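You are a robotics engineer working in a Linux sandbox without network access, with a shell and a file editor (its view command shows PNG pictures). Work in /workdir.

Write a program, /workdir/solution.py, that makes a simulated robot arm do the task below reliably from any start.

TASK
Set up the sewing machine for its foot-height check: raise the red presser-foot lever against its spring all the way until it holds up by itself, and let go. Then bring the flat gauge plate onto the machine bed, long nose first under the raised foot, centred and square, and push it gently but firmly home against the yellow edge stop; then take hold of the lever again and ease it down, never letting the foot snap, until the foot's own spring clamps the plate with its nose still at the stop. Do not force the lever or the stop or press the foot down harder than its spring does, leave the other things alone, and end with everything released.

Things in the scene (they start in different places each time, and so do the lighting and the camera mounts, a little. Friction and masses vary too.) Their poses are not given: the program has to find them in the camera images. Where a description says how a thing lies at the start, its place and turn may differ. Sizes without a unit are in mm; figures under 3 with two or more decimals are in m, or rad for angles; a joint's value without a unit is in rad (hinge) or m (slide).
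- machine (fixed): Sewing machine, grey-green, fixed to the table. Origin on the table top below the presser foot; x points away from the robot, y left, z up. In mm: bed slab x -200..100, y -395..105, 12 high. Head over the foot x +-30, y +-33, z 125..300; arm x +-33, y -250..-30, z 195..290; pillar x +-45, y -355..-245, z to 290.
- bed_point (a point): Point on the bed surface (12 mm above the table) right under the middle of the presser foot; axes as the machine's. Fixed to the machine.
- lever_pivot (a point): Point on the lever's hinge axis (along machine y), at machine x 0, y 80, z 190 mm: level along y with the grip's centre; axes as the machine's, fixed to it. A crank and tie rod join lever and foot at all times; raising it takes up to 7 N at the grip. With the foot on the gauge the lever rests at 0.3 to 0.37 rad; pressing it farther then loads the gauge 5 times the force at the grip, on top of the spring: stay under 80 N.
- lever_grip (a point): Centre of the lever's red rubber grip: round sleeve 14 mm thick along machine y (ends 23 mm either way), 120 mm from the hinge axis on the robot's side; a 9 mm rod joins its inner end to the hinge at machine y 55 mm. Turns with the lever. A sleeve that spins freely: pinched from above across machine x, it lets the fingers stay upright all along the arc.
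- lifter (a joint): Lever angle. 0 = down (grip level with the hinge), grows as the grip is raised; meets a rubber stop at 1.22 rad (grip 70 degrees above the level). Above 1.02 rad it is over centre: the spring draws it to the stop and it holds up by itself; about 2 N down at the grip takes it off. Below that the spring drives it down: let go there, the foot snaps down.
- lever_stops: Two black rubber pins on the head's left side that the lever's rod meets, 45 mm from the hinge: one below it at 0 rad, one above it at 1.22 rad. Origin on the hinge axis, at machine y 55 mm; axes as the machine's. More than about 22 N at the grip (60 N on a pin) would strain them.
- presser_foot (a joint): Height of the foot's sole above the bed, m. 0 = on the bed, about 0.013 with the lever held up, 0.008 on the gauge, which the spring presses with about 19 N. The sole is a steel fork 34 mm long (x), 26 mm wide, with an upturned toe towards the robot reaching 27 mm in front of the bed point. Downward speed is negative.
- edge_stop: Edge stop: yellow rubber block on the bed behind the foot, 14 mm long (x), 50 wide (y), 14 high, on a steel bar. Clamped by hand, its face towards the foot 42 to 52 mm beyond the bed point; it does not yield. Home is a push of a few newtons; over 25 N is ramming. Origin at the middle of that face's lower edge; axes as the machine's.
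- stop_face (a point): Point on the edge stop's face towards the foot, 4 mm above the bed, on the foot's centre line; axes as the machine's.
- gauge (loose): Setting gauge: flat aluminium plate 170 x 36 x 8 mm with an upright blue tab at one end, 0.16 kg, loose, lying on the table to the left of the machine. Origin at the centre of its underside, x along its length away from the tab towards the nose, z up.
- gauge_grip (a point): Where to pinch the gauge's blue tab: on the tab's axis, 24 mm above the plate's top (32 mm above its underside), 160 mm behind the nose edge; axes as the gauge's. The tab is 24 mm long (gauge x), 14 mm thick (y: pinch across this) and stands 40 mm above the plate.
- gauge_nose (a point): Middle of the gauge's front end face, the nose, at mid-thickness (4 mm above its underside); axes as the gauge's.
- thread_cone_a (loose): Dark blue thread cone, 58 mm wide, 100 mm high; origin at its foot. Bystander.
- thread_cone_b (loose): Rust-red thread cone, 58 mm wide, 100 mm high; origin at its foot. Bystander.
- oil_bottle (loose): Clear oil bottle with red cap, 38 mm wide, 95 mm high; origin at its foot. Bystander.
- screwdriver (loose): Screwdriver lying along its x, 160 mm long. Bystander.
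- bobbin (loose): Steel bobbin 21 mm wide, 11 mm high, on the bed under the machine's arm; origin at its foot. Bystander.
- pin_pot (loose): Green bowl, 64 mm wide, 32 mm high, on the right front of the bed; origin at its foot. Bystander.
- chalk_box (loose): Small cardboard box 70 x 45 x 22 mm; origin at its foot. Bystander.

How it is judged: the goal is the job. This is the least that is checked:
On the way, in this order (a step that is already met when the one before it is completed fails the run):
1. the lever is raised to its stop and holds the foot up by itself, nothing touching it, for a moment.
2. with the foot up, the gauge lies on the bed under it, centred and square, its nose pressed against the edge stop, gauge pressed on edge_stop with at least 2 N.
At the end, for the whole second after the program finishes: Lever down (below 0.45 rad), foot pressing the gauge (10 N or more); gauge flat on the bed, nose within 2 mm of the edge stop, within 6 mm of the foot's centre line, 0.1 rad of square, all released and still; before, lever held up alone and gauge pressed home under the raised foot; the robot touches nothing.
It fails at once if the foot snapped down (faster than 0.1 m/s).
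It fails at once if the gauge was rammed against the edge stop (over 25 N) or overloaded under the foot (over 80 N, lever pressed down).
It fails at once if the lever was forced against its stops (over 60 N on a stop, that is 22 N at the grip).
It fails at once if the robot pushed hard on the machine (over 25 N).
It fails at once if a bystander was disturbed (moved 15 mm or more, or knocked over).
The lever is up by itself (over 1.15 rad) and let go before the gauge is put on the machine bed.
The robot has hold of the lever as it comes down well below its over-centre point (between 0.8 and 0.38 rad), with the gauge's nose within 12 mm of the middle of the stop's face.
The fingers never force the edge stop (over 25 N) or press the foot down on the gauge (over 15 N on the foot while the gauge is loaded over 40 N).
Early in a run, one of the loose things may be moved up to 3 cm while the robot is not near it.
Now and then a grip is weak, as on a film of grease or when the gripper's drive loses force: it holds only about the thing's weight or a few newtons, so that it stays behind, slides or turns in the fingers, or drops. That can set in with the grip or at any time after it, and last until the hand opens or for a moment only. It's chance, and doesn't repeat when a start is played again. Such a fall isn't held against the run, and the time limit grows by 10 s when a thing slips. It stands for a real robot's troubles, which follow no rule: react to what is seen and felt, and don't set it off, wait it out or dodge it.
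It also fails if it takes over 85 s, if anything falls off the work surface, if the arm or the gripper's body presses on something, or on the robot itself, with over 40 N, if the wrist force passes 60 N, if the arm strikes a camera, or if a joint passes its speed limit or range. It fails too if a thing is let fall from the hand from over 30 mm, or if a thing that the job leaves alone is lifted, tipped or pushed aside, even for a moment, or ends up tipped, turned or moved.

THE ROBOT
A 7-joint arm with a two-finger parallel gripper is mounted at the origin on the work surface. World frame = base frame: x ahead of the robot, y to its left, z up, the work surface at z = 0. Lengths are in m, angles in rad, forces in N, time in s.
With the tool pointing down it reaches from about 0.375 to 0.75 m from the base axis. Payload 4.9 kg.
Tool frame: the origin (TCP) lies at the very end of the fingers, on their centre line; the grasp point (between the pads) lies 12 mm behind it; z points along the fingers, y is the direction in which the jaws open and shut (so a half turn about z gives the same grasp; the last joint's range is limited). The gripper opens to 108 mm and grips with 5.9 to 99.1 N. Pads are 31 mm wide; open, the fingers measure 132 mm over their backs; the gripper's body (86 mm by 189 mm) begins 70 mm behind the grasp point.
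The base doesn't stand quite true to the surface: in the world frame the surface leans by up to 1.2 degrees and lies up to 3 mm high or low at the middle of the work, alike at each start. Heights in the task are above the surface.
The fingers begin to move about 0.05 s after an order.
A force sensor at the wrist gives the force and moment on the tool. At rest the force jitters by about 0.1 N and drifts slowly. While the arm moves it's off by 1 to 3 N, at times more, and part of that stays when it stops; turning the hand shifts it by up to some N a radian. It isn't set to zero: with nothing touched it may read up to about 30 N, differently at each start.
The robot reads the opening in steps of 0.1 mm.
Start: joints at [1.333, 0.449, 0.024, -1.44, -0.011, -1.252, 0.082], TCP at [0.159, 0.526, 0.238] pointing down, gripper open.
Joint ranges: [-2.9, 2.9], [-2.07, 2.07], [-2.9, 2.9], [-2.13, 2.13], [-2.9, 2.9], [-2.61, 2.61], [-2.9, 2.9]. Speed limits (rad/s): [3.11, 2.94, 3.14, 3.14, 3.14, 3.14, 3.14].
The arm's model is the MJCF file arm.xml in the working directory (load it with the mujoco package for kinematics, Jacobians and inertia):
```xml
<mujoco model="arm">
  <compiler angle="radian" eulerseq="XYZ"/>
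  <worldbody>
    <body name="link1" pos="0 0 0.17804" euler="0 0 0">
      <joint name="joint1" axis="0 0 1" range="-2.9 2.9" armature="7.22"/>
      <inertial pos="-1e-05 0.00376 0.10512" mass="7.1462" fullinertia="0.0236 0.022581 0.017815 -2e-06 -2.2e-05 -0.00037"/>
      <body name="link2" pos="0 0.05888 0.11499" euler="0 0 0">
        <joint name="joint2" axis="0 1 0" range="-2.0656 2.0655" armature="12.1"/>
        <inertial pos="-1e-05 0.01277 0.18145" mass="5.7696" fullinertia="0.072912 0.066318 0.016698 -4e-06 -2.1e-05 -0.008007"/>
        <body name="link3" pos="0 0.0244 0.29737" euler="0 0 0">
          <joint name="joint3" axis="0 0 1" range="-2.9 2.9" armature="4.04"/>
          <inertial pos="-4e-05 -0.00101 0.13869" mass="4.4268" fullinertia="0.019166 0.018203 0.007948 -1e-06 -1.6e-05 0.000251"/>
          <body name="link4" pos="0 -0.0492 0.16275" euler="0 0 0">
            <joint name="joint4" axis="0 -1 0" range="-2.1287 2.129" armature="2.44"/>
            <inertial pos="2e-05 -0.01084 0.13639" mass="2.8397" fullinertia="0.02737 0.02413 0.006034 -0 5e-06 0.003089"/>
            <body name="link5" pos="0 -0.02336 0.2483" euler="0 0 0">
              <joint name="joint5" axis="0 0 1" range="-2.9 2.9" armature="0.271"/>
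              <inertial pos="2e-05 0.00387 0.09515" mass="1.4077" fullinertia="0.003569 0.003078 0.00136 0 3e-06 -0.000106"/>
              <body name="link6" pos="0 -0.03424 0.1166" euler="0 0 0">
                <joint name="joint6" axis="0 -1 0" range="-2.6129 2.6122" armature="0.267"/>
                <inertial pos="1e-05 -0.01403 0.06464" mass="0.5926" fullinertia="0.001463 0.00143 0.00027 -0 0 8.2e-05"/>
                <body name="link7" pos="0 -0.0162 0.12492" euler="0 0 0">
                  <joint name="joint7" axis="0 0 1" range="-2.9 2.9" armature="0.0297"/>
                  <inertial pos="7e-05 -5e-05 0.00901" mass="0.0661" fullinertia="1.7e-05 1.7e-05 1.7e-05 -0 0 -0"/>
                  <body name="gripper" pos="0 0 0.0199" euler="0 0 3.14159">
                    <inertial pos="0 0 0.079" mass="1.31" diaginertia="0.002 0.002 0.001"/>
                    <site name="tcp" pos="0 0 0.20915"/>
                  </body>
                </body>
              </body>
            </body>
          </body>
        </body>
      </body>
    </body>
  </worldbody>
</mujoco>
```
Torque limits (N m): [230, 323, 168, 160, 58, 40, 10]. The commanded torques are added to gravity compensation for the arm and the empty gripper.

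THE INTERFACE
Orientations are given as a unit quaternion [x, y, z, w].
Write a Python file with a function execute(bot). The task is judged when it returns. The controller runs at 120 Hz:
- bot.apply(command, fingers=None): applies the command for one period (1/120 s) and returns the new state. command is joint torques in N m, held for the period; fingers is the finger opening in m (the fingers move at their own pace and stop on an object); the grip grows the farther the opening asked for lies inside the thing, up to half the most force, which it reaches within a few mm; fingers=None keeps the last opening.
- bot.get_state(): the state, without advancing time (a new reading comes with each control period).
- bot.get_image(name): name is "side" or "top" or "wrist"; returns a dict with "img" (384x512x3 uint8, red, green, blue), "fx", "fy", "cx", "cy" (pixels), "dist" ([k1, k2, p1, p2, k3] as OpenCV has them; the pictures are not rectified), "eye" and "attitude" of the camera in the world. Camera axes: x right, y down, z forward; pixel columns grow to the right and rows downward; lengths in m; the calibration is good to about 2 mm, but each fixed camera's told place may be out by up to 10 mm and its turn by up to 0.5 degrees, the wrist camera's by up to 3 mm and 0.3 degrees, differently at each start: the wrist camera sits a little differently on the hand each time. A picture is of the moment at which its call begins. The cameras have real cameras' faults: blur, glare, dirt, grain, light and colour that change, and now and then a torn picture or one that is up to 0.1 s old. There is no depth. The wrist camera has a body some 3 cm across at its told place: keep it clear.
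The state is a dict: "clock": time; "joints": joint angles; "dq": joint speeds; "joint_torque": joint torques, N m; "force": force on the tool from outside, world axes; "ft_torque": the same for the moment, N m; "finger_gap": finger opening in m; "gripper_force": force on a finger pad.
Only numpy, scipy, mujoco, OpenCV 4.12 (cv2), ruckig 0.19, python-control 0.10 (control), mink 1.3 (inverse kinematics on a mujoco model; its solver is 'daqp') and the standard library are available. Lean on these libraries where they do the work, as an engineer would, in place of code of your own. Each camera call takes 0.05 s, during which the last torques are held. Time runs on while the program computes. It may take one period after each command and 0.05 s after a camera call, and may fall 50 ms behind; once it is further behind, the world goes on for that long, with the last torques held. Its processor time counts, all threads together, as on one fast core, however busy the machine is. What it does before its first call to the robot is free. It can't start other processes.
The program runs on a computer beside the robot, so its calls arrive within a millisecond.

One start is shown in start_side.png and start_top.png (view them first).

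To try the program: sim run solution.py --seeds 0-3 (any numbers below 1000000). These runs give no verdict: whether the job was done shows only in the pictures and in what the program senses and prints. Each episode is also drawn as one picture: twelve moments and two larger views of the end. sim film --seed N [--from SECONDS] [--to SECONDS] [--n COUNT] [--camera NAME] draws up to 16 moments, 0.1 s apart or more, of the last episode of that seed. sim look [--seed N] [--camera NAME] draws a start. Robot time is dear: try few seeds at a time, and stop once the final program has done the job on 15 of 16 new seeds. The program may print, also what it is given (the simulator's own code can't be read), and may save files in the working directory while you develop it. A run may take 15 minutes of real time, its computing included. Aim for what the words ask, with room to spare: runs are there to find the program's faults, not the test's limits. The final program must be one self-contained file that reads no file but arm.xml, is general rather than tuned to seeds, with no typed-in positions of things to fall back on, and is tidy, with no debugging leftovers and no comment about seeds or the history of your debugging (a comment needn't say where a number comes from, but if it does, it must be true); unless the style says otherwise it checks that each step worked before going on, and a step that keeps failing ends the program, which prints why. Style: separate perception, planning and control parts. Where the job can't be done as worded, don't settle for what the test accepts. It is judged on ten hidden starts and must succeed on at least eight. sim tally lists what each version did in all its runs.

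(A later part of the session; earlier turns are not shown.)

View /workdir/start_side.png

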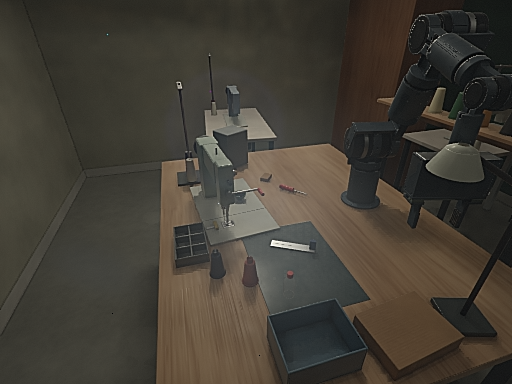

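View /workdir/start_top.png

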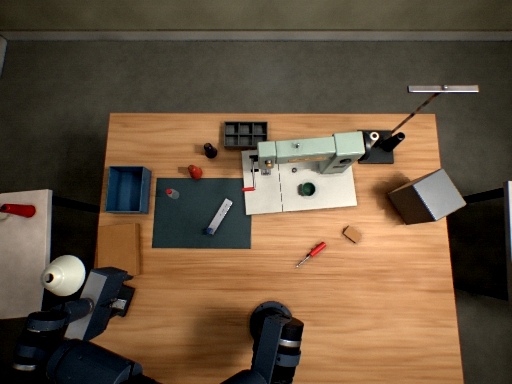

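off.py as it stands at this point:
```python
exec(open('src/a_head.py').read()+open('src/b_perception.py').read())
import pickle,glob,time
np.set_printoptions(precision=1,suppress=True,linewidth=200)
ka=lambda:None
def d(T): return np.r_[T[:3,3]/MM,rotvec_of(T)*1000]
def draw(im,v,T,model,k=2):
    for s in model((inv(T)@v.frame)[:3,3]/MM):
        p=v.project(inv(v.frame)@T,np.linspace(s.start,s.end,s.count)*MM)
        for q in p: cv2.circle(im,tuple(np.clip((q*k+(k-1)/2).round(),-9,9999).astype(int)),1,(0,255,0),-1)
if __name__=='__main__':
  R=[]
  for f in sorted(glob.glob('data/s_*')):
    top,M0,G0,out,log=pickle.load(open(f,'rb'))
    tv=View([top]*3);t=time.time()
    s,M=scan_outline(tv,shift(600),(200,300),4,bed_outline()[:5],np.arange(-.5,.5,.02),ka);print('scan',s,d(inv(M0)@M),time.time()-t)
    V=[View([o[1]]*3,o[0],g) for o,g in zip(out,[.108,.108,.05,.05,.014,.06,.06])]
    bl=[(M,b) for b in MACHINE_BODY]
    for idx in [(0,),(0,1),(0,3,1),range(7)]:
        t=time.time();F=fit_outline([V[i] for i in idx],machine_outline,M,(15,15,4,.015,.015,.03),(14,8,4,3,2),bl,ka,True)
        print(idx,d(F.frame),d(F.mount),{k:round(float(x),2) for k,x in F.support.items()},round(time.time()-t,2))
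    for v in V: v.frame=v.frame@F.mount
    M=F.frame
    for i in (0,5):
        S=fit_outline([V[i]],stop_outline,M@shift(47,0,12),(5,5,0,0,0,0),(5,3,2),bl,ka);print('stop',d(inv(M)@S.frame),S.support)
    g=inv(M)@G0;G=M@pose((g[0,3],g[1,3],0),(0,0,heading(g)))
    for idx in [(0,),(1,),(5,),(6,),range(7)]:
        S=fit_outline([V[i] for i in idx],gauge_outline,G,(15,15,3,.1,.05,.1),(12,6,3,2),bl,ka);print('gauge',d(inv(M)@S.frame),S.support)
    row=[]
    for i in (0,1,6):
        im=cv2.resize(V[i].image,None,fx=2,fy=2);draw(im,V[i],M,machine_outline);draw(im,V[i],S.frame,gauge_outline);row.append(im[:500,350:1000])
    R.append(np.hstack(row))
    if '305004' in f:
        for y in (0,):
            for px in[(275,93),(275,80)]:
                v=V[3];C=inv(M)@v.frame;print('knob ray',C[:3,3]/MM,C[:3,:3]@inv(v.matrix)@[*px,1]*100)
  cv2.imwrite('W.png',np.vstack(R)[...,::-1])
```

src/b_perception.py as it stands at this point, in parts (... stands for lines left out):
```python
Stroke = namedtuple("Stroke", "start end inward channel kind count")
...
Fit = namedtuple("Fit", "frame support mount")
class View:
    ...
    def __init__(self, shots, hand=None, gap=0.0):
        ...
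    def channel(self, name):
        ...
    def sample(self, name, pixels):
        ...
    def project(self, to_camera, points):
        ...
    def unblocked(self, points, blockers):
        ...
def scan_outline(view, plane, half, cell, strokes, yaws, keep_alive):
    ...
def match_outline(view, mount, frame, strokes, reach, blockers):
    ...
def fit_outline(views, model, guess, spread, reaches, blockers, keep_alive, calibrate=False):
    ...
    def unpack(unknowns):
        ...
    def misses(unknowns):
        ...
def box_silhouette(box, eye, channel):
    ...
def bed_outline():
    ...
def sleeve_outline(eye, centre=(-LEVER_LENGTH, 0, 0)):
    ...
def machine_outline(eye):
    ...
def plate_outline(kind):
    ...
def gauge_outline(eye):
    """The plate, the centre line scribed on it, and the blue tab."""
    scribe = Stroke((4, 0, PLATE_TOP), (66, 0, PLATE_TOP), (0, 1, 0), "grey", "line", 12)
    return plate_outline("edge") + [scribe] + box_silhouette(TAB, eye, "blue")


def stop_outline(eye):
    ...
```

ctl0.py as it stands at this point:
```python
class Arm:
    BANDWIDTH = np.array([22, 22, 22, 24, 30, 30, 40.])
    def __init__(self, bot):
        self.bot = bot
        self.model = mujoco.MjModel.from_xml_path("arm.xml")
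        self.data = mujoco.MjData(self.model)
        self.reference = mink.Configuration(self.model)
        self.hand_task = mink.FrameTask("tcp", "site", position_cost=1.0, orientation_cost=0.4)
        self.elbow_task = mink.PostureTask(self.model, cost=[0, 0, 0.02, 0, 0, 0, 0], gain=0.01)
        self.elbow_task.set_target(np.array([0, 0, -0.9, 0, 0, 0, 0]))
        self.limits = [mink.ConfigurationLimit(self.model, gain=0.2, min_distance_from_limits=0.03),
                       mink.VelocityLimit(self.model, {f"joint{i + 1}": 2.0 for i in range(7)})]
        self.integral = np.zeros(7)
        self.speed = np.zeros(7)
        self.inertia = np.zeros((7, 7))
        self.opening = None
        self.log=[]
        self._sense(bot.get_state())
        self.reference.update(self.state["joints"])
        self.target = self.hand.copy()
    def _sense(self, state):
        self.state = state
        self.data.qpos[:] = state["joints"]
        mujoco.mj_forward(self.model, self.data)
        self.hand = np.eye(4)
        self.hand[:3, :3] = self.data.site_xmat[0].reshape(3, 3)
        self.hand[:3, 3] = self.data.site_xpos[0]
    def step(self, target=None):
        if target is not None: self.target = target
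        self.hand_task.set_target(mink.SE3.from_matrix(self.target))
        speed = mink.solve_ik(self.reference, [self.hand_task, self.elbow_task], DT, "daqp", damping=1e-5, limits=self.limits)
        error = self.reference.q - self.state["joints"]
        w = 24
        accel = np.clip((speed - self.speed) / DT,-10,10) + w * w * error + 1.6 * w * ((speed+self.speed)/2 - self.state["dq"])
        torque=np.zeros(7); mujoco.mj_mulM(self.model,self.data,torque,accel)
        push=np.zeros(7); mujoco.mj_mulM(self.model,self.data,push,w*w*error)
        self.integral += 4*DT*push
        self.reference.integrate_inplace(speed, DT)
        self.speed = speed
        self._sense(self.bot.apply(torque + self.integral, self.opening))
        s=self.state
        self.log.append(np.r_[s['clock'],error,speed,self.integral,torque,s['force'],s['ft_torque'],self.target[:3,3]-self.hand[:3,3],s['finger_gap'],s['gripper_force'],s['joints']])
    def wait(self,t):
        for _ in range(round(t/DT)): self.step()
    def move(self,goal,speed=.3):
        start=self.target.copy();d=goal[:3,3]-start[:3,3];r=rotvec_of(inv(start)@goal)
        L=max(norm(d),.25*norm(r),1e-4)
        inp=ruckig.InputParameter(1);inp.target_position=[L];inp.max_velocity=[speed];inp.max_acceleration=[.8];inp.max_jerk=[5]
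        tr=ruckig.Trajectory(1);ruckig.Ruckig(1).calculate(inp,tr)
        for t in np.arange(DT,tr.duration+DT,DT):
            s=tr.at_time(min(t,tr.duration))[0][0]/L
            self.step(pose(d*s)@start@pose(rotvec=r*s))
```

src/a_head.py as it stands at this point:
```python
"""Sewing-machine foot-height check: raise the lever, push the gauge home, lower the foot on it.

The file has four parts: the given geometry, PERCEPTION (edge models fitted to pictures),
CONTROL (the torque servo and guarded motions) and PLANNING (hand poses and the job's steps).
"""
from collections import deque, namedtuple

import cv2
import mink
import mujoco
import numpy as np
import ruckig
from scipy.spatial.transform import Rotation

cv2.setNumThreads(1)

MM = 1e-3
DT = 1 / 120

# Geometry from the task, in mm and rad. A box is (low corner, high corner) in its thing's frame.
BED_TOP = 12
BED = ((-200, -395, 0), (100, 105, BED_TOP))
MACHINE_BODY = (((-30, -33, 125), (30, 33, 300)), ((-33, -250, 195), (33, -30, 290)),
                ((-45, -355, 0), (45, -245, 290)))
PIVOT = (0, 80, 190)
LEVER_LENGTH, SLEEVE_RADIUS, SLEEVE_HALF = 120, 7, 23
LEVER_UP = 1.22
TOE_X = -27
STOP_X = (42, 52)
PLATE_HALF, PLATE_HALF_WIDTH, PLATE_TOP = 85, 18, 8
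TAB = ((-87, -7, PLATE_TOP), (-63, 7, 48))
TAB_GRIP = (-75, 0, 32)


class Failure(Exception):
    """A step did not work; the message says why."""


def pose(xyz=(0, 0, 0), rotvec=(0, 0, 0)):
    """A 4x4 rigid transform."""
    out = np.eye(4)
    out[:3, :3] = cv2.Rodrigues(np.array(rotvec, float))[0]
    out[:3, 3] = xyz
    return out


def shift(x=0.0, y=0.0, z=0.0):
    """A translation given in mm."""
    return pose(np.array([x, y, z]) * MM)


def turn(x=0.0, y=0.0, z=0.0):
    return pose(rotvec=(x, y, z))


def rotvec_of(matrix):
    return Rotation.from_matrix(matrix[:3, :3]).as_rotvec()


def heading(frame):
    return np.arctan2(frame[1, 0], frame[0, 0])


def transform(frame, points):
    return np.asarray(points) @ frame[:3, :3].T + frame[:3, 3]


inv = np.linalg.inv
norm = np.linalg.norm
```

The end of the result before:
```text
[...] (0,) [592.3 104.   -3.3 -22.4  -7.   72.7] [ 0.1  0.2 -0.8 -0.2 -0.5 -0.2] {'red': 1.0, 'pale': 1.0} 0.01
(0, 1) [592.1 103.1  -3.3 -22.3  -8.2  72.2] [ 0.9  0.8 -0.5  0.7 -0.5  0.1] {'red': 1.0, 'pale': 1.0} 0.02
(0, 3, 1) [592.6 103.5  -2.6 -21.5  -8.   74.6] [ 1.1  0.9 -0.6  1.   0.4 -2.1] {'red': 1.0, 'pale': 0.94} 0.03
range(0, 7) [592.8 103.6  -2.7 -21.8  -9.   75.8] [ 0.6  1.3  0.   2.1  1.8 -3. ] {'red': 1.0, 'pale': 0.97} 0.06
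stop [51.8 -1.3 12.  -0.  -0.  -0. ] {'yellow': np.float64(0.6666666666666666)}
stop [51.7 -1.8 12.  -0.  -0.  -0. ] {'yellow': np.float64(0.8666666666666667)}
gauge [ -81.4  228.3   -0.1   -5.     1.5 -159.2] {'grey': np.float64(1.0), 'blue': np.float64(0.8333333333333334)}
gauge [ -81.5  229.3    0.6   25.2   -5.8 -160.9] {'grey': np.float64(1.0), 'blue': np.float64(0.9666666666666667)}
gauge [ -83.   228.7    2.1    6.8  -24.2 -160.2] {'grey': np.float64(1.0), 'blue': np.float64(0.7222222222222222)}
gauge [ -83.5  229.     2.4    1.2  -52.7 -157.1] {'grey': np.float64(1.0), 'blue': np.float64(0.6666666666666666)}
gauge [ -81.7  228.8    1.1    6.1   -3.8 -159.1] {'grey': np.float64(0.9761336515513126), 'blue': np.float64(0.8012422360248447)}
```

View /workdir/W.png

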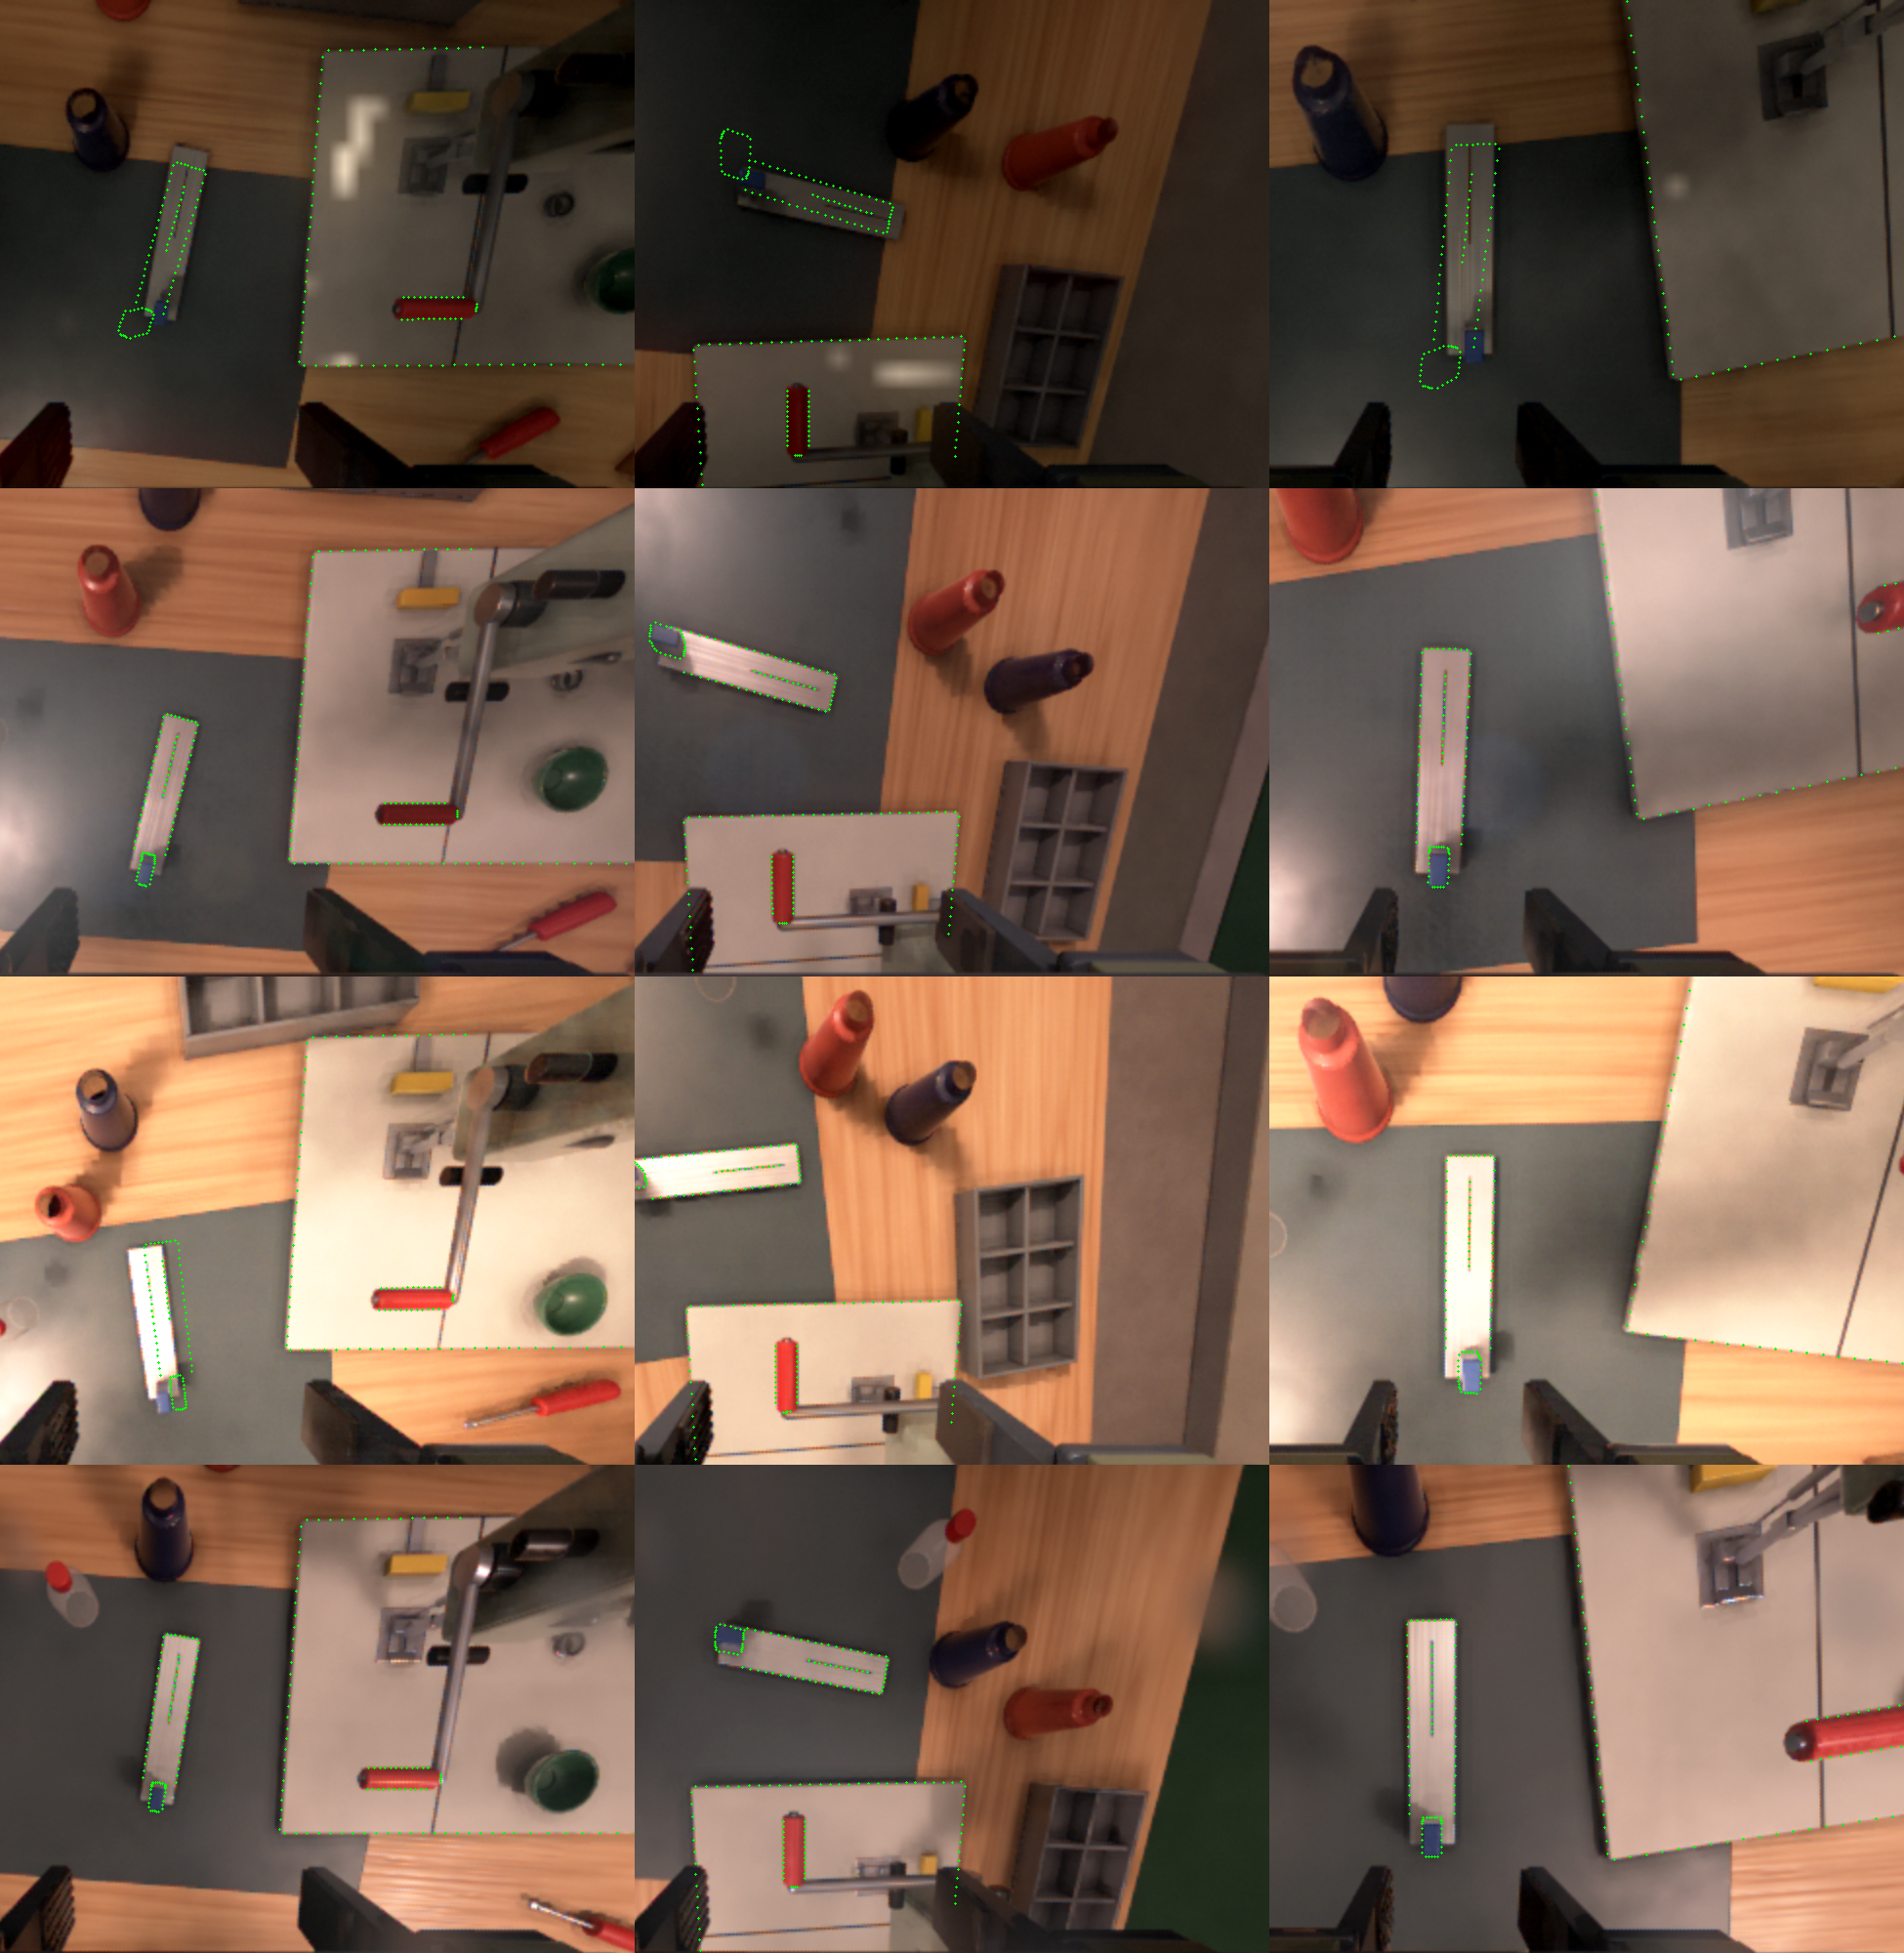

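```bash
cd /workdir; python - <<'E'
s=open('src/b_perception.py').read()
s=s.replace('''    return plate_outline("edge") + [scribe] + box_silhouette(TAB, eye, "blue")
''','''    tail = [Stroke((-PLATE_HALF, sign * 11, PLATE_TOP), (-PLATE_HALF, sign * 16, PLATE_TOP),
                   (1, 0, 0), "grey", "edge", 3) for sign in (1, -1)]
    tab = [s for s in box_silhouette(TAB, eye, "blue") if s.end[2] > PLATE_TOP]
    return plate_outline("edge") + [scribe] + tail + tab
''')
open('src/b_perception.py','w').write(s)
E
cat > src/c_scene.py <<'E'

class Scene:
    """What the cameras tell about the machine, its lever and the gauge."""

    def __init__(self, arm):
        self.arm = arm
        self.machine = None
        self.stop_x = None
        self.mount = np.eye(4)

    def look(self, camera="wrist"):
        shots = self.arm.photograph(camera)
        if camera != "wrist":
            return View(shots)
        view = View(shots, self.arm.hand, self.arm.gap)
        view.frame = view.frame @ self.mount
        return view

    def in_machine(self, frame, point=(0, 0, 0)):
        """A point of `frame` in the machine's frame, both in mm."""
        return transform(inv(self.machine) @ frame, np.array(point) * MM) / MM

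    def _fit(self, views, model, guess, spread, reaches, calibrate=False):
        blockers = [(self.machine, box) for box in (*MACHINE_BODY, FOOT)]
        return fit_outline(views, model, guess, spread, reaches, blockers, self.arm.step, calibrate)

    def spot_machine(self):
        """Find the machine roughly, searching the arm's reach in the top picture."""
        score, self.machine = scan_outline(self.look("top"), shift(600), (200, 300), 4,
                                           bed_outline()[:-1], np.arange(-0.5, 0.5, 0.02), self.arm.step)
        if score < 0.3:
            raise Failure("the machine's bed is not seen from above")

    def measure_machine(self, views):
        """Fit the machine, its edge stop and the wrist camera's mount to wrist views."""
        fit = self._fit(views, machine_outline, self.machine, (15, 15, 4, 0.015, 0.015, 0.03),
                        (16, 10, 5, 3, 2), calibrate=True)
        if min(fit.support.get("pale", 0), fit.support.get("red", 0)) < 0.45:
            raise Failure("the machine and its lever do not match the wrist pictures")
        self.machine, self.mount = fit.frame, self.mount @ fit.mount
        for view in views:
            view.frame = view.frame @ fit.mount
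        stop = self._fit(views, stop_outline, self.machine @ shift(np.mean(STOP_X), 0, BED_TOP),
                         (5, 2, 0, 0, 0, 0), (5, 3, 2))
        if stop.support.get("yellow", 0) < 0.3:
            raise Failure("the edge stop is not seen")
        self.stop_x = np.clip(self.in_machine(stop.frame)[0], *STOP_X)

    def lever_frame(self, angle):
        return self.machine @ shift(*PIVOT) @ turn(y=angle)

    def lever_angle(self):
        """The lever's angle, from where the red sleeve lies on its arc in a wrist picture."""
        view = self.look()

        def contrast(angle):
            frame = self.lever_frame(angle)
            flanks = [s for s in sleeve_outline((inv(frame) @ view.frame)[:3, 3] / MM) if not s.inward[1]]
            points = np.array([np.linspace(s.start, s.end, s.count) + depth * s.inward
                               for depth in (3, -3) for s in flanks]) * MM
            red = view.sample("red", view.project(inv(view.frame) @ frame, points))
            return (red[:2] - red[2:]).min(0).mean()

        rough = max(np.arange(0, LEVER_UP + 0.03, 0.02), key=contrast)
        fit = self._fit([view], sleeve_outline, self.lever_frame(rough), (0, 2, 0, 0, 0.03, 0), (4, 2))
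        if fit.support.get("red", 0) < 0.4:
            raise Failure("the lever's grip is not seen")
        return rotvec_of(inv(self.machine) @ fit.frame)[1]

    def spot_gauge(self):
        """Find the gauge roughly, left of the machine in the top picture."""
        score, frame = scan_outline(self.look("top"), self.machine @ shift(-120, BED[1][1] + 190),
                                    (170, 160), 4, plate_outline("step"),
                                    np.arange(-1.2, 1.2, 0.06), self.arm.step)
        if score < 0.4:
            raise Failure("the gauge is not seen from above")
        return frame

    def find_gauge(self, near):
        """Find the gauge lying within some centimetres of the pose `near` in a wrist picture."""
        view = self.look()
        x, y, _ = self.in_machine(near)
        plane = (self.machine @ shift(x, y, BED_TOP * (y < BED[1][1]))
                 @ turn(z=heading(inv(self.machine) @ near)))
        _, scanned = scan_outline(view, plane, (50, 50), 2, plate_outline("edge"),
                                  np.arange(-0.5, 0.51, 0.025), self.arm.step)
        fit = max((self._fit_lying(view, guess) for guess in (plane, scanned)),
                  key=lambda f: f.support.get("grey", 0) + 0.5 * f.support.get("blue", 0))
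        if fit.support.get("grey", 0) + 0.5 * fit.support.get("blue", 0) < 0.7:
            raise Failure("the gauge is not seen from the wrist")
        return fit.frame

    def _fit_lying(self, view, guess):
        """Fit the gauge flat on the table or the bed, or tilted if it lies across the bed's edge."""
        sides = [self.in_machine(guess, (a * PLATE_HALF, b * PLATE_HALF_WIDTH, 0))[1]
                 for a in (1, -1) for b in (1, -1)]
        tilt = (6, 0.2, 0.06) if min(sides) < BED[1][1] < max(sides) else (0, 0, 0)
        return self._fit([view], gauge_outline, guess, (6, 6, *tilt, 0.05), (6, 4, 2, 2))

    def track_gauge(self, expected):
        """The pose of the gauge in the fingers, or None if it is not seen close to `expected`."""
        about_grip = shift(*TAB_GRIP)

        def model(eye):
            return [s._replace(start=np.subtract(s.start, TAB_GRIP), end=np.subtract(s.end, TAB_GRIP))
                    for s in gauge_outline(eye + TAB_GRIP) if s.channel == "grey"]

        fit = self._fit([self.look()], model, expected @ about_grip, (0.3, 1, 0.3, 0, 0.05, 0.02), (6, 3, 2))
        return fit.frame @ inv(about_grip) if fit.support.get("grey", 0) > 0.4 else None

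E
sed -i 's/^TOE_X = -27/FOOT = ((-27, -13, BED_TOP + 12), (17, 13, 125))/' src/a_head.py
cat > src/d_control.py <<'E'

# --------------------------------------------------------------------------------------- CONTROL

class Arm:
    """Torque servo on a hand pose, with guarded and force-yielding motions and the gripper."""

    BANDWIDTH = 24.0
    WRIST_STIFFNESS = np.array([0, 0, 0, 0, 100, 100, 25.0])
    WRIST_DAMPING = np.array([0, 0, 0, 0, 2, 2, 0.4])
    FRICTION = np.array([1.8, 3.4, 1.25, 1.4, 0.55, 0.3, 0.09])
    TORQUE_LIMIT = 0.8 * np.array([230, 323, 168, 160, 58, 40, 10])
    ELBOW_SWING = -0.9  # joint 3: with the elbow swung out, a leaning hand reaches nearer the base
    ADMITTANCE = 0.5 * MM  # m/s per N
    MOST_GIVE = 4 * MM
    BUMP_FORCE = 18.0

    def __init__(self, bot):
        self.bot = bot
        self.model = mujoco.MjModel.from_xml_path("arm.xml")
        self.data = mujoco.MjData(self.model)
        self.reference = mink.Configuration(self.model)
        self.hand_task = mink.FrameTask("tcp", "site", position_cost=1.0, orientation_cost=0.4)
        self.elbow_task = mink.PostureTask(self.model, cost=[0, 0, 0.02, 0, 0, 0, 0], gain=0.01)
        self.elbow_task.set_target(np.array([0, 0, self.ELBOW_SWING, 0, 0, 0, 0]))
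        self.limits = [mink.ConfigurationLimit(self.model, gain=0.2, min_distance_from_limits=0.02),
                       mink.VelocityLimit(self.model, {f"joint{i + 1}": 2.2 for i in range(7)})]
        self.integral, self.speed = np.zeros(7), np.zeros(7)
        self.opening = None
        self.readings = deque(maxlen=14)
        self._sense(bot.get_state())
        self.zero = self.readings[-1]
        self.reference.update(self.state["joints"])
        self.target = self.hand

    def _sense(self, state):
        self.state, self.gap = state, state["finger_gap"]
        self.readings.append(np.r_[state["force"], state["ft_torque"]])
        self.data.qpos[:] = state["joints"]
        mujoco.mj_forward(self.model, self.data)
        self.hand = pose(self.data.site_xpos[0])
        self.hand[:3, :3] = self.data.site_xmat[0].reshape(3, 3)

    @property
    def wrench(self):
        """Force and moment on the hand since the last tare, lightly smoothed."""
        return np.mean(list(self.readings)[-3:], axis=0) - self.zero

    @property
    def force(self):
        return self.wrench[:3]

    def _inertia_times(self, vector):
        out = np.zeros(7)
        mujoco.mj_mulM(self.model, self.data, out, vector)
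        return out

    def step(self):
        """Servo on the target pose for one period."""
        self.hand_task.set_target(mink.SE3.from_matrix(self.target))
        speed = mink.solve_ik(self.reference, [self.hand_task, self.elbow_task], DT, "daqp",
                              damping=1e-5, limits=self.limits)
        error = self.reference.q - self.state["joints"]
        lag = (speed + self.speed) / 2 - self.state["dq"]
        spring = self._inertia_times(self.BANDWIDTH ** 2 * error) + self.WRIST_STIFFNESS * error
        damper = self._inertia_times(1.6 * self.BANDWIDTH * lag) + self.WRIST_DAMPING * lag
        forward = (self._inertia_times(np.clip((speed - self.speed) / DT, -8, 8))
                   + self.FRICTION * np.tanh(speed / 0.01))
        most = 0.15 * self.TORQUE_LIMIT
        self.integral = np.clip(self.integral + 4 * DT * spring, -most, most)
        self.reference.integrate_inplace(speed, DT)
        self.speed = speed
        torque = np.clip(spring + damper + forward + self.integral, -self.TORQUE_LIMIT, self.TORQUE_LIMIT)
        self._sense(self.bot.apply(torque, self.opening))

    def wait(self, seconds):
        for _ in range(round(seconds / DT)):
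            self.step()

    def tare(self, settle=0.25):
        self.wait(settle)
        self.zero = np.mean(self.readings, axis=0)

    def photograph(self, camera):
        """Three pictures at rest, so that a torn or stale one can be outvoted."""
        self.wait(0.15)
        shots = []
        for _ in range(3):
            shots.append(self.bot.get_image(camera))
            self._sense(self.bot.get_state())
            self.wait(2 * DT)
        return shots

    def follow(self, path, length, speed, until=None, relieve=None):
        """Run along path(0..1); stop early and return True once until() holds.

        relieve() gives a force to which the hand yields, by a few mm at most.
        """
        order, profile = ruckig.InputParameter(1), ruckig.Trajectory(1)
        length = max(length, 1e-5)
        order.target_position, order.max_velocity = [length], [speed]
        order.max_acceleration, order.max_jerk = [min(1.0, 6 * speed)], [6.0]
        ruckig.Ruckig(1).calculate(order, profile)
        give = np.zeros(3)
        for time in np.arange(DT, profile.duration + DT, DT):
            if relieve:
                give += self.ADMITTANCE * DT * relieve()
                give *= self.MOST_GIVE / max(norm(give), self.MOST_GIVE)
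            self.target = pose(give) @ path(profile.at_time(min(time, profile.duration))[0][0] / length)
            self.step()
            if until and until():
                return True
        return False

    def glide(self, goal, speed, until=None, relieve=None):
        """Follow the straight line to `goal`."""
        start = self.target
        offset, rotation = goal[:3, 3] - start[:3, 3], rotvec_of(inv(start) @ goal)
        return self.follow(lambda s: pose(s * offset) @ start @ pose(rotvec=s * rotation),
                           max(norm(offset), 0.22 * norm(rotation)), speed, until, relieve)

    def move(self, goal, speed=0.35):
        """Move through free space; back off and fail on touching something."""
        start, before = self.target, self.force
        if self.glide(goal, speed, until=lambda: norm(self.force - before) > self.BUMP_FORCE):
            back = start[:3, 3] - self.target[:3, 3]
            self.glide(pose(back * min(1, 15 * MM / (norm(back) + 1e-9))) @ self.target, 0.1)
            raise Failure("the hand bumped into something")

    def pinch(self, width, force):
        """Close on a thing `width` mm thick with about `force` N, letting it centre the hand."""
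        self.opening = (width + 5) * MM
        self._await_fingers()
        self.tare(0.1)
        jaws = self.hand[:3, 1]
        for _ in range(round(0.8 / DT)):
            if self.state["gripper_force"] < force:
                rate = 20 if self.opening > width * MM else 0.3 * force
                self.opening = max(self.opening - rate * MM * DT, 0)
            self.target = pose(self.ADMITTANCE * DT * jaws * (jaws @ self.force)) @ self.target
            self.step()
        if not self.holds(width):
            raise Failure(f"the fingers closed to {self.gap / MM:.1f} mm on a thing of {width} mm")

    def holds(self, width):
        return abs(self.gap / MM - width) < 3 and self.state["gripper_force"] > 0.2

    def open(self, width):
        self.opening = width * MM
        self._await_fingers()

    def _await_fingers(self):
        for _ in range(round(1.2 / DT)):
            if abs(self.gap - self.opening) < 2 * MM:
                break
            self.step()

E
cat > src/e_plan.py <<'E'

# -------------------------------------------------------------------------------------- PLANNING

DOWN = turn(x=np.pi)
NOSE = (PLATE_HALF, 0, 0)
OPENING = 42
GRIP_WIDTH = 14  # of the sleeve and of the tab
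# The hand leans back towards the robot to keep its body and its camera clear of the machine's head.
# Near the base it cannot lean far, so the gauge is carried with one grip and pushed with another.
LEVER_LEAN, CARRY_LEAN, PUSH_LEAN = 0.35, 0.06, 0.27
ENTRY_X = FOOT[0][0] - 10  # nose position for setting the gauge down in front of the toe
REGRIP_X = 10  # nose position at which the grip is changed
CARRY_Z = BED_TOP + 8
NEAREST_REACH = 0.42


def lever_grasp(machine, angle, clear=0):
    """Hand on the sleeve's outer part, camera to the left, or drawn back from there by `clear` mm."""
    centre = np.add(PIVOT, (-LEVER_LENGTH * np.cos(angle), 6, LEVER_LENGTH * np.sin(angle)))
    return machine @ shift(*centre) @ turn(y=-LEVER_LEAN) @ turn(z=np.pi / 2) @ DOWN @ shift(z=15 - clear)


def tab_grasp(lean, clear=0):
    """Hand on the tab in the gauge's frame, camera towards the nose, or drawn back by `clear` mm."""
    return shift(*TAB_GRIP) @ turn(y=-lean) @ DOWN @ shift(z=12 - clear)


def in_lane(machine, nose_x, z=BED_TOP, y=0):
    """Pose of the gauge square to the machine, by default on the bed on the foot's centre line."""
    return machine @ shift(nose_x - PLATE_HALF, y, z)


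def lookout(machine, y=230, z=270, lean=0.0):
    """A hand pose in front of the machine and above the lowered lever."""
    return machine @ shift(-175, y, z) @ turn(y=-lean) @ DOWN


def carry_route(machine, gauge):
    """Gauge poses from where it lies to just above the bed in front of the foot."""
    local = inv(machine) @ gauge
    x, y, _ = local[:3, 3] / MM
    nose_x = x + PLATE_HALF * local[0, 0]
    beside_bed = BED[1][1] + PLATE_HALF_WIDTH + 20
    under_foot = y < BED[1][1] - 2 * PLATE_HALF_WIDTH and nose_x > ENTRY_X + 5
    route = [machine @ shift(x, y, BED_TOP + 1.5 if under_foot else CARRY_Z) @ turn(z=heading(local))]
    if y > beside_bed:  # draw it back along its own length, out from among its neighbours
        room = (norm((gauge @ shift(*TAB_GRIP))[:2, 3]) - NEAREST_REACH) / MM
        back = np.clip(nose_x - ENTRY_X + 60, 0, max(room, nose_x - ENTRY_X, 0))
        route.append(route[0] @ shift(-back))
        route.append(in_lane(machine, np.clip(nose_x - back, ENTRY_X - 15, ENTRY_X), CARRY_Z, beside_bed))
    elif nose_x > ENTRY_X + 5:
        route.append(route[0] @ shift(ENTRY_X - nose_x))
    return route + [in_lane(machine, ENTRY_X, CARRY_Z)]


class Job:
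    """The steps of the job. Each checks its outcome and raises Failure if it did not work."""

    def __init__(self, bot):
        self.arm = Arm(bot)
        self.scene = Scene(self.arm)
        self.gauge = None

    @property
    def machine(self):
        return self.scene.machine

    def run(self):
        self.attempt("finding the machine", self.survey)
        self.attempt("raising the lever", self.raise_lever)
        self.arm.move(lookout(self.machine, y=200, z=330))
        self.attempt("bringing the gauge home", self.seat_gauge, tries=5)
        self.arm.move(lookout(self.machine, y=0, z=170, lean=PUSH_LEAN))
        self.arm.move(lever_grasp(self.machine @ shift(-90), LEVER_UP, clear=50))
        self.attempt("lowering the lever", self.lower_lever)
        self.attempt("the last check", self.inspect, tries=2)

    def attempt(self, name, step, tries=3):
        for _ in range(tries):
            try:
                step()
                print(f"{self.arm.state['clock']:5.1f} s  {name}: done")
                return
            except Failure as failure:
                print(f"{self.arm.state['clock']:5.1f} s  {name}: {failure}")
        raise Failure(f"{name} failed {tries} times")

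    def survey(self):
        """Find the machine and the gauge from above, then measure the machine from three sides."""
        if self.gauge is None:
            self.scene.spot_machine()
            self.gauge = self.scene.spot_gauge()
        self.arm.opening = 2 * OPENING * MM
        views = []
        for viewpoint in (lookout(self.machine), lookout(self.machine, y=10, z=250, lean=0.2),
                          lever_grasp(self.machine, 0, clear=85)):
            self.arm.move(viewpoint)
            views.append(self.scene.look())
        self.scene.measure_machine(views)

    # The lever

    def raise_lever(self):
        angle = self.scene.lever_angle()
        if angle < LEVER_UP - 0.06:
            try:
                self.take_lever(angle)
                self.swing_lever(LEVER_UP - 0.07, 0.07)
                self.arm.wait(0.15)
                free = self.lever_load()
                self.swing_lever(LEVER_UP + 0.03, 0.012, until=lambda: self.lever_load() > free + 3)
            finally:
                self.let_go(50)
            angle = self.scene.lever_angle()
        if angle < LEVER_UP - 0.06:
            raise Failure(f"the lever is at {angle:.2f} rad")

    def lower_lever(self):
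        self.arm.move(lever_grasp(self.machine, min(self.hand_angle(), LEVER_UP), clear=50)) if False else None
        angle = self.scene.lever_angle()
        if angle > 0.45:
            try:
                self.take_lever(angle)
                self.swing_lever(0.43, 0.05)
                self.arm.wait(0.15)
                carried = self.lever_load()
                self.swing_lever(0.26, 0.008, until=lambda: self.lever_load() < carried - 3)
            finally:
                self.let_go(50)
            angle = self.scene.lever_angle()
        if not 0.2 < angle < 0.45:
            raise Failure(f"the lever is at {angle:.2f} rad, so the foot is not on the gauge")

    def take_lever(self, angle):
        angle = min((0, LEVER_UP), key=lambda stop: abs(stop - angle))
        self.arm.opening = OPENING * MM
        self.arm.move(lever_grasp(self.machine, angle, clear=50))
        self.arm.move(lever_grasp(self.machine, angle), 0.1)
        self.arm.pinch(GRIP_WIDTH, 16)

    def hand_angle(self):
        """The lever angle that goes with the hand's place."""
        x, _, z = self.scene.in_machine(self.arm.target, (0, 0, -15)) - PIVOT
        return np.arctan2(z, -x)

    def lever_load(self):
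        """The force with which the lever bears down its arc on the hand."""
        return -self.arm.force @ self.scene.lever_frame(self.hand_angle())[:3, 2]

    def swing_lever(self, goal, speed, until=None):
        """Carry the sleeve along its arc to `goal`, yielding to forces across the arc."""
        arm, start = self.arm, self.hand_angle()
        offset = arm.target @ inv(lever_grasp(self.machine, start))

        def across():
            tangent = self.scene.lever_frame(self.hand_angle())[:3, 2]
            force = arm.force - tangent * (tangent @ arm.force)
            return force * max(0, 1 - 2 / (norm(force) + 1e-9))

        def arrived():
            if not arm.holds(GRIP_WIDTH):
                raise Failure("the lever slipped out of the fingers")
            if abs(self.lever_load()) > 14 or norm(arm.force) > 22:
                raise Failure("the lever resists")
            return until is not None and until()

        arm.follow(lambda s: offset @ lever_grasp(self.machine, start + s * (goal - start)),
                   abs(goal - start) * LEVER_LENGTH * MM, speed, arrived, across)

    def let_go(self, clear):
        """Open the fingers and draw them back by `clear` mm."""
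        self.arm.open(OPENING)
        self.arm.move(self.arm.target @ shift(z=-clear), 0.2)

    # The gauge

    def seat_gauge(self):
        """From wherever the gauge lies, bring it under the foot and push it against the stop."""
        self.view_gauge()
        if not self.lined_up(REGRIP_X - 15, 8, 0.12):
            self.handle_gauge(CARRY_LEAN, self.carry_in)
            self.view_gauge()
            if not self.lined_up(REGRIP_X - 15, 8, 0.12):
                raise Failure("the gauge did not arrive under the foot")
        self.handle_gauge(PUSH_LEAN, self.push_home)
        self.view_gauge()
        if not self.lined_up(self.scene.stop_x - 3, 3.5, 0.05):
            raise Failure("the gauge does not lie centred and square at the stop")

    def lined_up(self, least_x, off_centre, skew):
        x, y, _ = self.scene.in_machine(self.gauge, NOSE)
        return x > least_x and abs(y) < off_centre and abs(heading(inv(self.machine) @ self.gauge)) < skew

    def view_gauge(self):
        """Hover over the tab and find the gauge afresh."""
        lean = PUSH_LEAN if self.lined_up(REGRIP_X - 15, 60, 0.5) else CARRY_LEAN
        self.arm.move(self.gauge @ tab_grasp(lean, clear=60))
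        self.gauge = self.scene.find_gauge(self.gauge)

    def handle_gauge(self, lean, action):
        """Pinch the tab, do action(hand pose in the gauge's frame), and let go whatever happens."""
        arm = self.arm
        arm.move(self.gauge @ tab_grasp(lean, clear=45))
        try:
            arm.move(self.gauge @ tab_grasp(lean), 0.1)
            arm.pinch(GRIP_WIDTH, 45)
            action(tab_grasp(lean))
        finally:
            self.let_go(60)

    def checked_grip(self, grip):
        """Look at the held gauge; fail if it has slipped, else return the grip with its skew."""
        expected = self.arm.hand @ inv(grip)
        seen = self.scene.track_gauge(expected) if self.arm.holds(GRIP_WIDTH) else None
        if seen is None:
            raise Failure("the gauge is not where the fingers should hold it")
        error = inv(expected) @ seen
        if norm((shift(*np.negative(NOSE)) @ error @ shift(*NOSE))[:3, 3]) > 5 * MM:
            raise Failure("the gauge has slipped in the fingers")
        return inv(pose((0, error[1, 3], 0), (0, 0, heading(error)))) @ grip

    def snagged(self):
        return norm(self.arm.force) > 9 or abs(self.arm.wrench[5]) > 0.3 or not self.arm.holds(GRIP_WIDTH)

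    def carry_in(self, grip):
        """Carry the gauge low onto the bed, set it down and slide its nose under the foot."""
        arm = self.arm
        try:
            for place in carry_route(self.machine, self.gauge):
                last = arm.target
                if arm.glide(place @ grip, 0.13, until=self.snagged):
                    arm.glide(last, 0.1)
                    raise Failure("the gauge caught on something or slipped")
                seen_grip = self.checked_grip(grip)
                arm.tare(0)
        finally:
            self.set_down(grip)
        stuck = self.slide(seen_grip, REGRIP_X, 0.04, self.snagged)
        if stuck:
            raise Failure("the gauge caught on its way under the foot")

    def set_down(self, grip):
        """Lower the held gauge until the table or the bed bears it."""
        arm, up = self.arm, self.machine[:3, 2]
        _, y, z = self.scene.in_machine(arm.target @ inv(grip))
        drop = z - BED_TOP * (y < BED[1][1]) + 3
        arm.tare(0.1)
        arm.glide(pose(-up * drop * MM) @ arm.target, 0.012, until=lambda: arm.force @ up > 3)
        self.gauge = arm.hand @ inv(grip)

    def slide(self, grip, nose_x, speed, until):
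        """Slide the gauge on the bed, along the centre line; True if until() stopped it."""
        arm, up = self.arm, self.machine[:3, 2]
        height = self.scene.in_machine(arm.target @ inv(grip))[2]
        stopped = arm.glide(in_lane(self.machine, nose_x, height) @ grip, speed, until,
                            relieve=lambda: up * (up @ arm.force - 2))
        self.gauge = arm.hand @ inv(grip)
        return stopped

    def push_home(self, grip):
        """Slide the gauge up to the stop, press it there with a few newtons, and ease off."""
        arm, ahead, stop_x = self.arm, self.machine[:3, 0], self.scene.stop_x
        if self.slide(grip, stop_x - 7, 0.03, self.snagged):
            raise Failure("the gauge caught on its way to the stop")
        if not self.slide(grip, stop_x + 6, 0.006, lambda: -arm.force @ ahead > 7):
            raise Failure("the stop was not felt")
        arm.wait(0.4)
        pressed = -arm.force @ ahead
        arm.glide(pose(-ahead * MM) @ arm.target, 0.003, until=lambda: -arm.force @ ahead < 3)
        if pressed < 5:
            raise Failure("the push on the stop did not hold")

    def inspect(self):
        """Look at the clamped gauge from beside the machine."""
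        self.arm.move(lookout(self.machine, y=150, z=280, lean=0.2))
        self.gauge = self.scene.find_gauge(self.gauge)
        if not self.lined_up(self.scene.stop_x - 4, 6, 0.1):
            raise Failure("the clamped gauge is not at the stop")


def execute(bot):
    job = Job(bot)
    try:
        job.run()
    except Failure as failure:
        print(f"Stopped: {failure}.")
    job.arm.wait(0.2)
E
sed -i '/if False else None/d' src/e_plan.py
cat > hooks.py <<'E'

import pickle,traceback
np.set_printoptions(precision=1,suppress=True,linewidth=200)
LOG=[];FITS=[];EV=[];A=[]
def _d(T): return np.r_[T[:3,3]/MM,rotvec_of(T)*1000]
_step=Arm.step
def step(s):
    _step(s);t=s.state
    LOG.append(np.r_[t['clock'],s.wrench,s.hand[:3,3]/MM,(s.target-s.hand)[:3,3]/MM,s.gap/MM,t['gripper_force'],(s.opening or 0)/MM,t['joints']])
Arm.step=step
_f=Scene._fit
def fit(s,views,model,guess,spread,reaches,calibrate=False):
    r=_f(s,views,model,guess,spread,reaches,calibrate)
    FITS.append(dict(t=s.arm.state['clock'],name=model.__name__,views=[(v.image,v.frame.copy(),v.matrix,v.blockers) for v in views],guess=guess,frame=r.frame,support=r.support,M=s.machine,mount=r.mount))
    EV.append(f"{s.arm.state['clock']:.2f}   fit {model.__name__} {_d(r.frame if calibrate else inv(s.machine)@r.frame)} d {_d(inv(guess)@r.frame)} { {k:round(float(x),2) for k,x in r.support.items()} }")
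    return r
Scene._fit=fit
def wrap(n):
    f=getattr(Job,n)
    def g(s,*a,**k):
        t=s.arm.state['clock'];i=len(LOG);r='EXC'
        try:
            r=f(s,*a,**k);return r
        finally:
            L=np.array(LOG[i-1:])
            EV.append(f"{t:.2f}-{s.arm.state['clock']:.2f} {n} {r if not isinstance(r,np.ndarray) else ''} nose {s.scene.in_machine(s.gauge,NOSE)} ang {s.hand_angle():.3f} F {s.arm.force@s.machine[:3,:3]} max {norm(L[:,1:4],axis=1).max():.1f} grip {L[-1,13:16]}")
    setattr(Job,n,g)
for n in 'take_lever swing_lever set_down slide push_home view_gauge checked_grip'.split(): wrap(n)
_ex=execute
def execute(bot):
    key=int(abs(bot.get_state()['force'][0])*1e4)
    try: _ex(bot)
    finally:
        L=np.array(LOG);print('key',key,'q4',L[:,19].min().round(3),'track',norm(L[:,10:13],axis=1).max().round(1))
        pickle.dump((L,FITS),open(f'data/r_{key}.pkl','wb'));open(f'data/r_{key}.txt','w').write('\n'.join(EV)+'\n')
E
cat > build.sh <<'E'
cat src/[a-e]_*.py > solution.py; cat solution.py hooks.py > dev.py
E
sh build.sh; sim run dev.py --seeds 0; cat data/r_*.txt
```

```text
seed 0: ran (17.27 s)
  peaks (forces smoothed over 0.04 s; joint_speed as a share of its limit): {'wrist_N': 8.19, 'joint_speed': 0.46}
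  printed:
      7.2 s  finding the machine: done
     15.0 s  raising the lever: the lever's grip is not seen
     15.4 s  raising the lever: the lever's grip is not seen
     15.8 s  raising the lever: the lever's grip is not seen
    Stopped: raising the lever failed 3 times.
    key 34080 q4 -1.669 track 2.2
seed 0 drawn, picture: /workdir/pics/film_9_0.png
1 run
7.13   fit machine_outline [ 657.4   14.1   -1.4  -17.7   -8.8 -124.3] d [ -9.1   1.9  -1.4 -17.1 -10.   15.7] {'pale': 0.98, 'red': 1.0}
7.23   fit stop_outline [51.3 -1.8 12.  -0.  -0.  -0. ] d [ 4.3 -1.8  0.  -0.  -0.  -0. ] {'yellow': 0.73}
7.62   fit sleeve_outline [  0.   80.  190.   -0.    4.3  -0. ] d [ 0.   0.   0.  -0.   4.3 -0. ] {'red': 1.0}
7.62-10.16 take_lever None nose [-81.6 261.1   6.7] ang 0.001 F [ 0.7 -0.4  0.3] max 2.2 grip [13.6 26.  13. ]
10.16-12.37 swing_lever None nose [-81.6 261.1   6.7] ang 1.147 F [-0.   0.   1.5] max 8.5 grip [13.6 26.  13. ]
12.52-13.66 swing_lever None nose [-81.6 261.1   6.7] ang 1.248 F [-2.9 -1.2  1.2] max 3.5 grip [13.6 25.9 13. ]
15.01   fit sleeve_outline [   0.   80.  190.    0. 1240.   -0.] d [ 0.  0.  0. -0.  0. -0.] {}
15.39   fit sleeve_outline [   0.   80.  190.    0. 1240.   -0.] d [ 0.  0.  0. -0.  0. -0.] {}
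15.78   fit sleeve_outline [   0.   80.  190.    0. 1240.   -0.] d [ 0.  0.  0. -0.  0. -0.] {}
```

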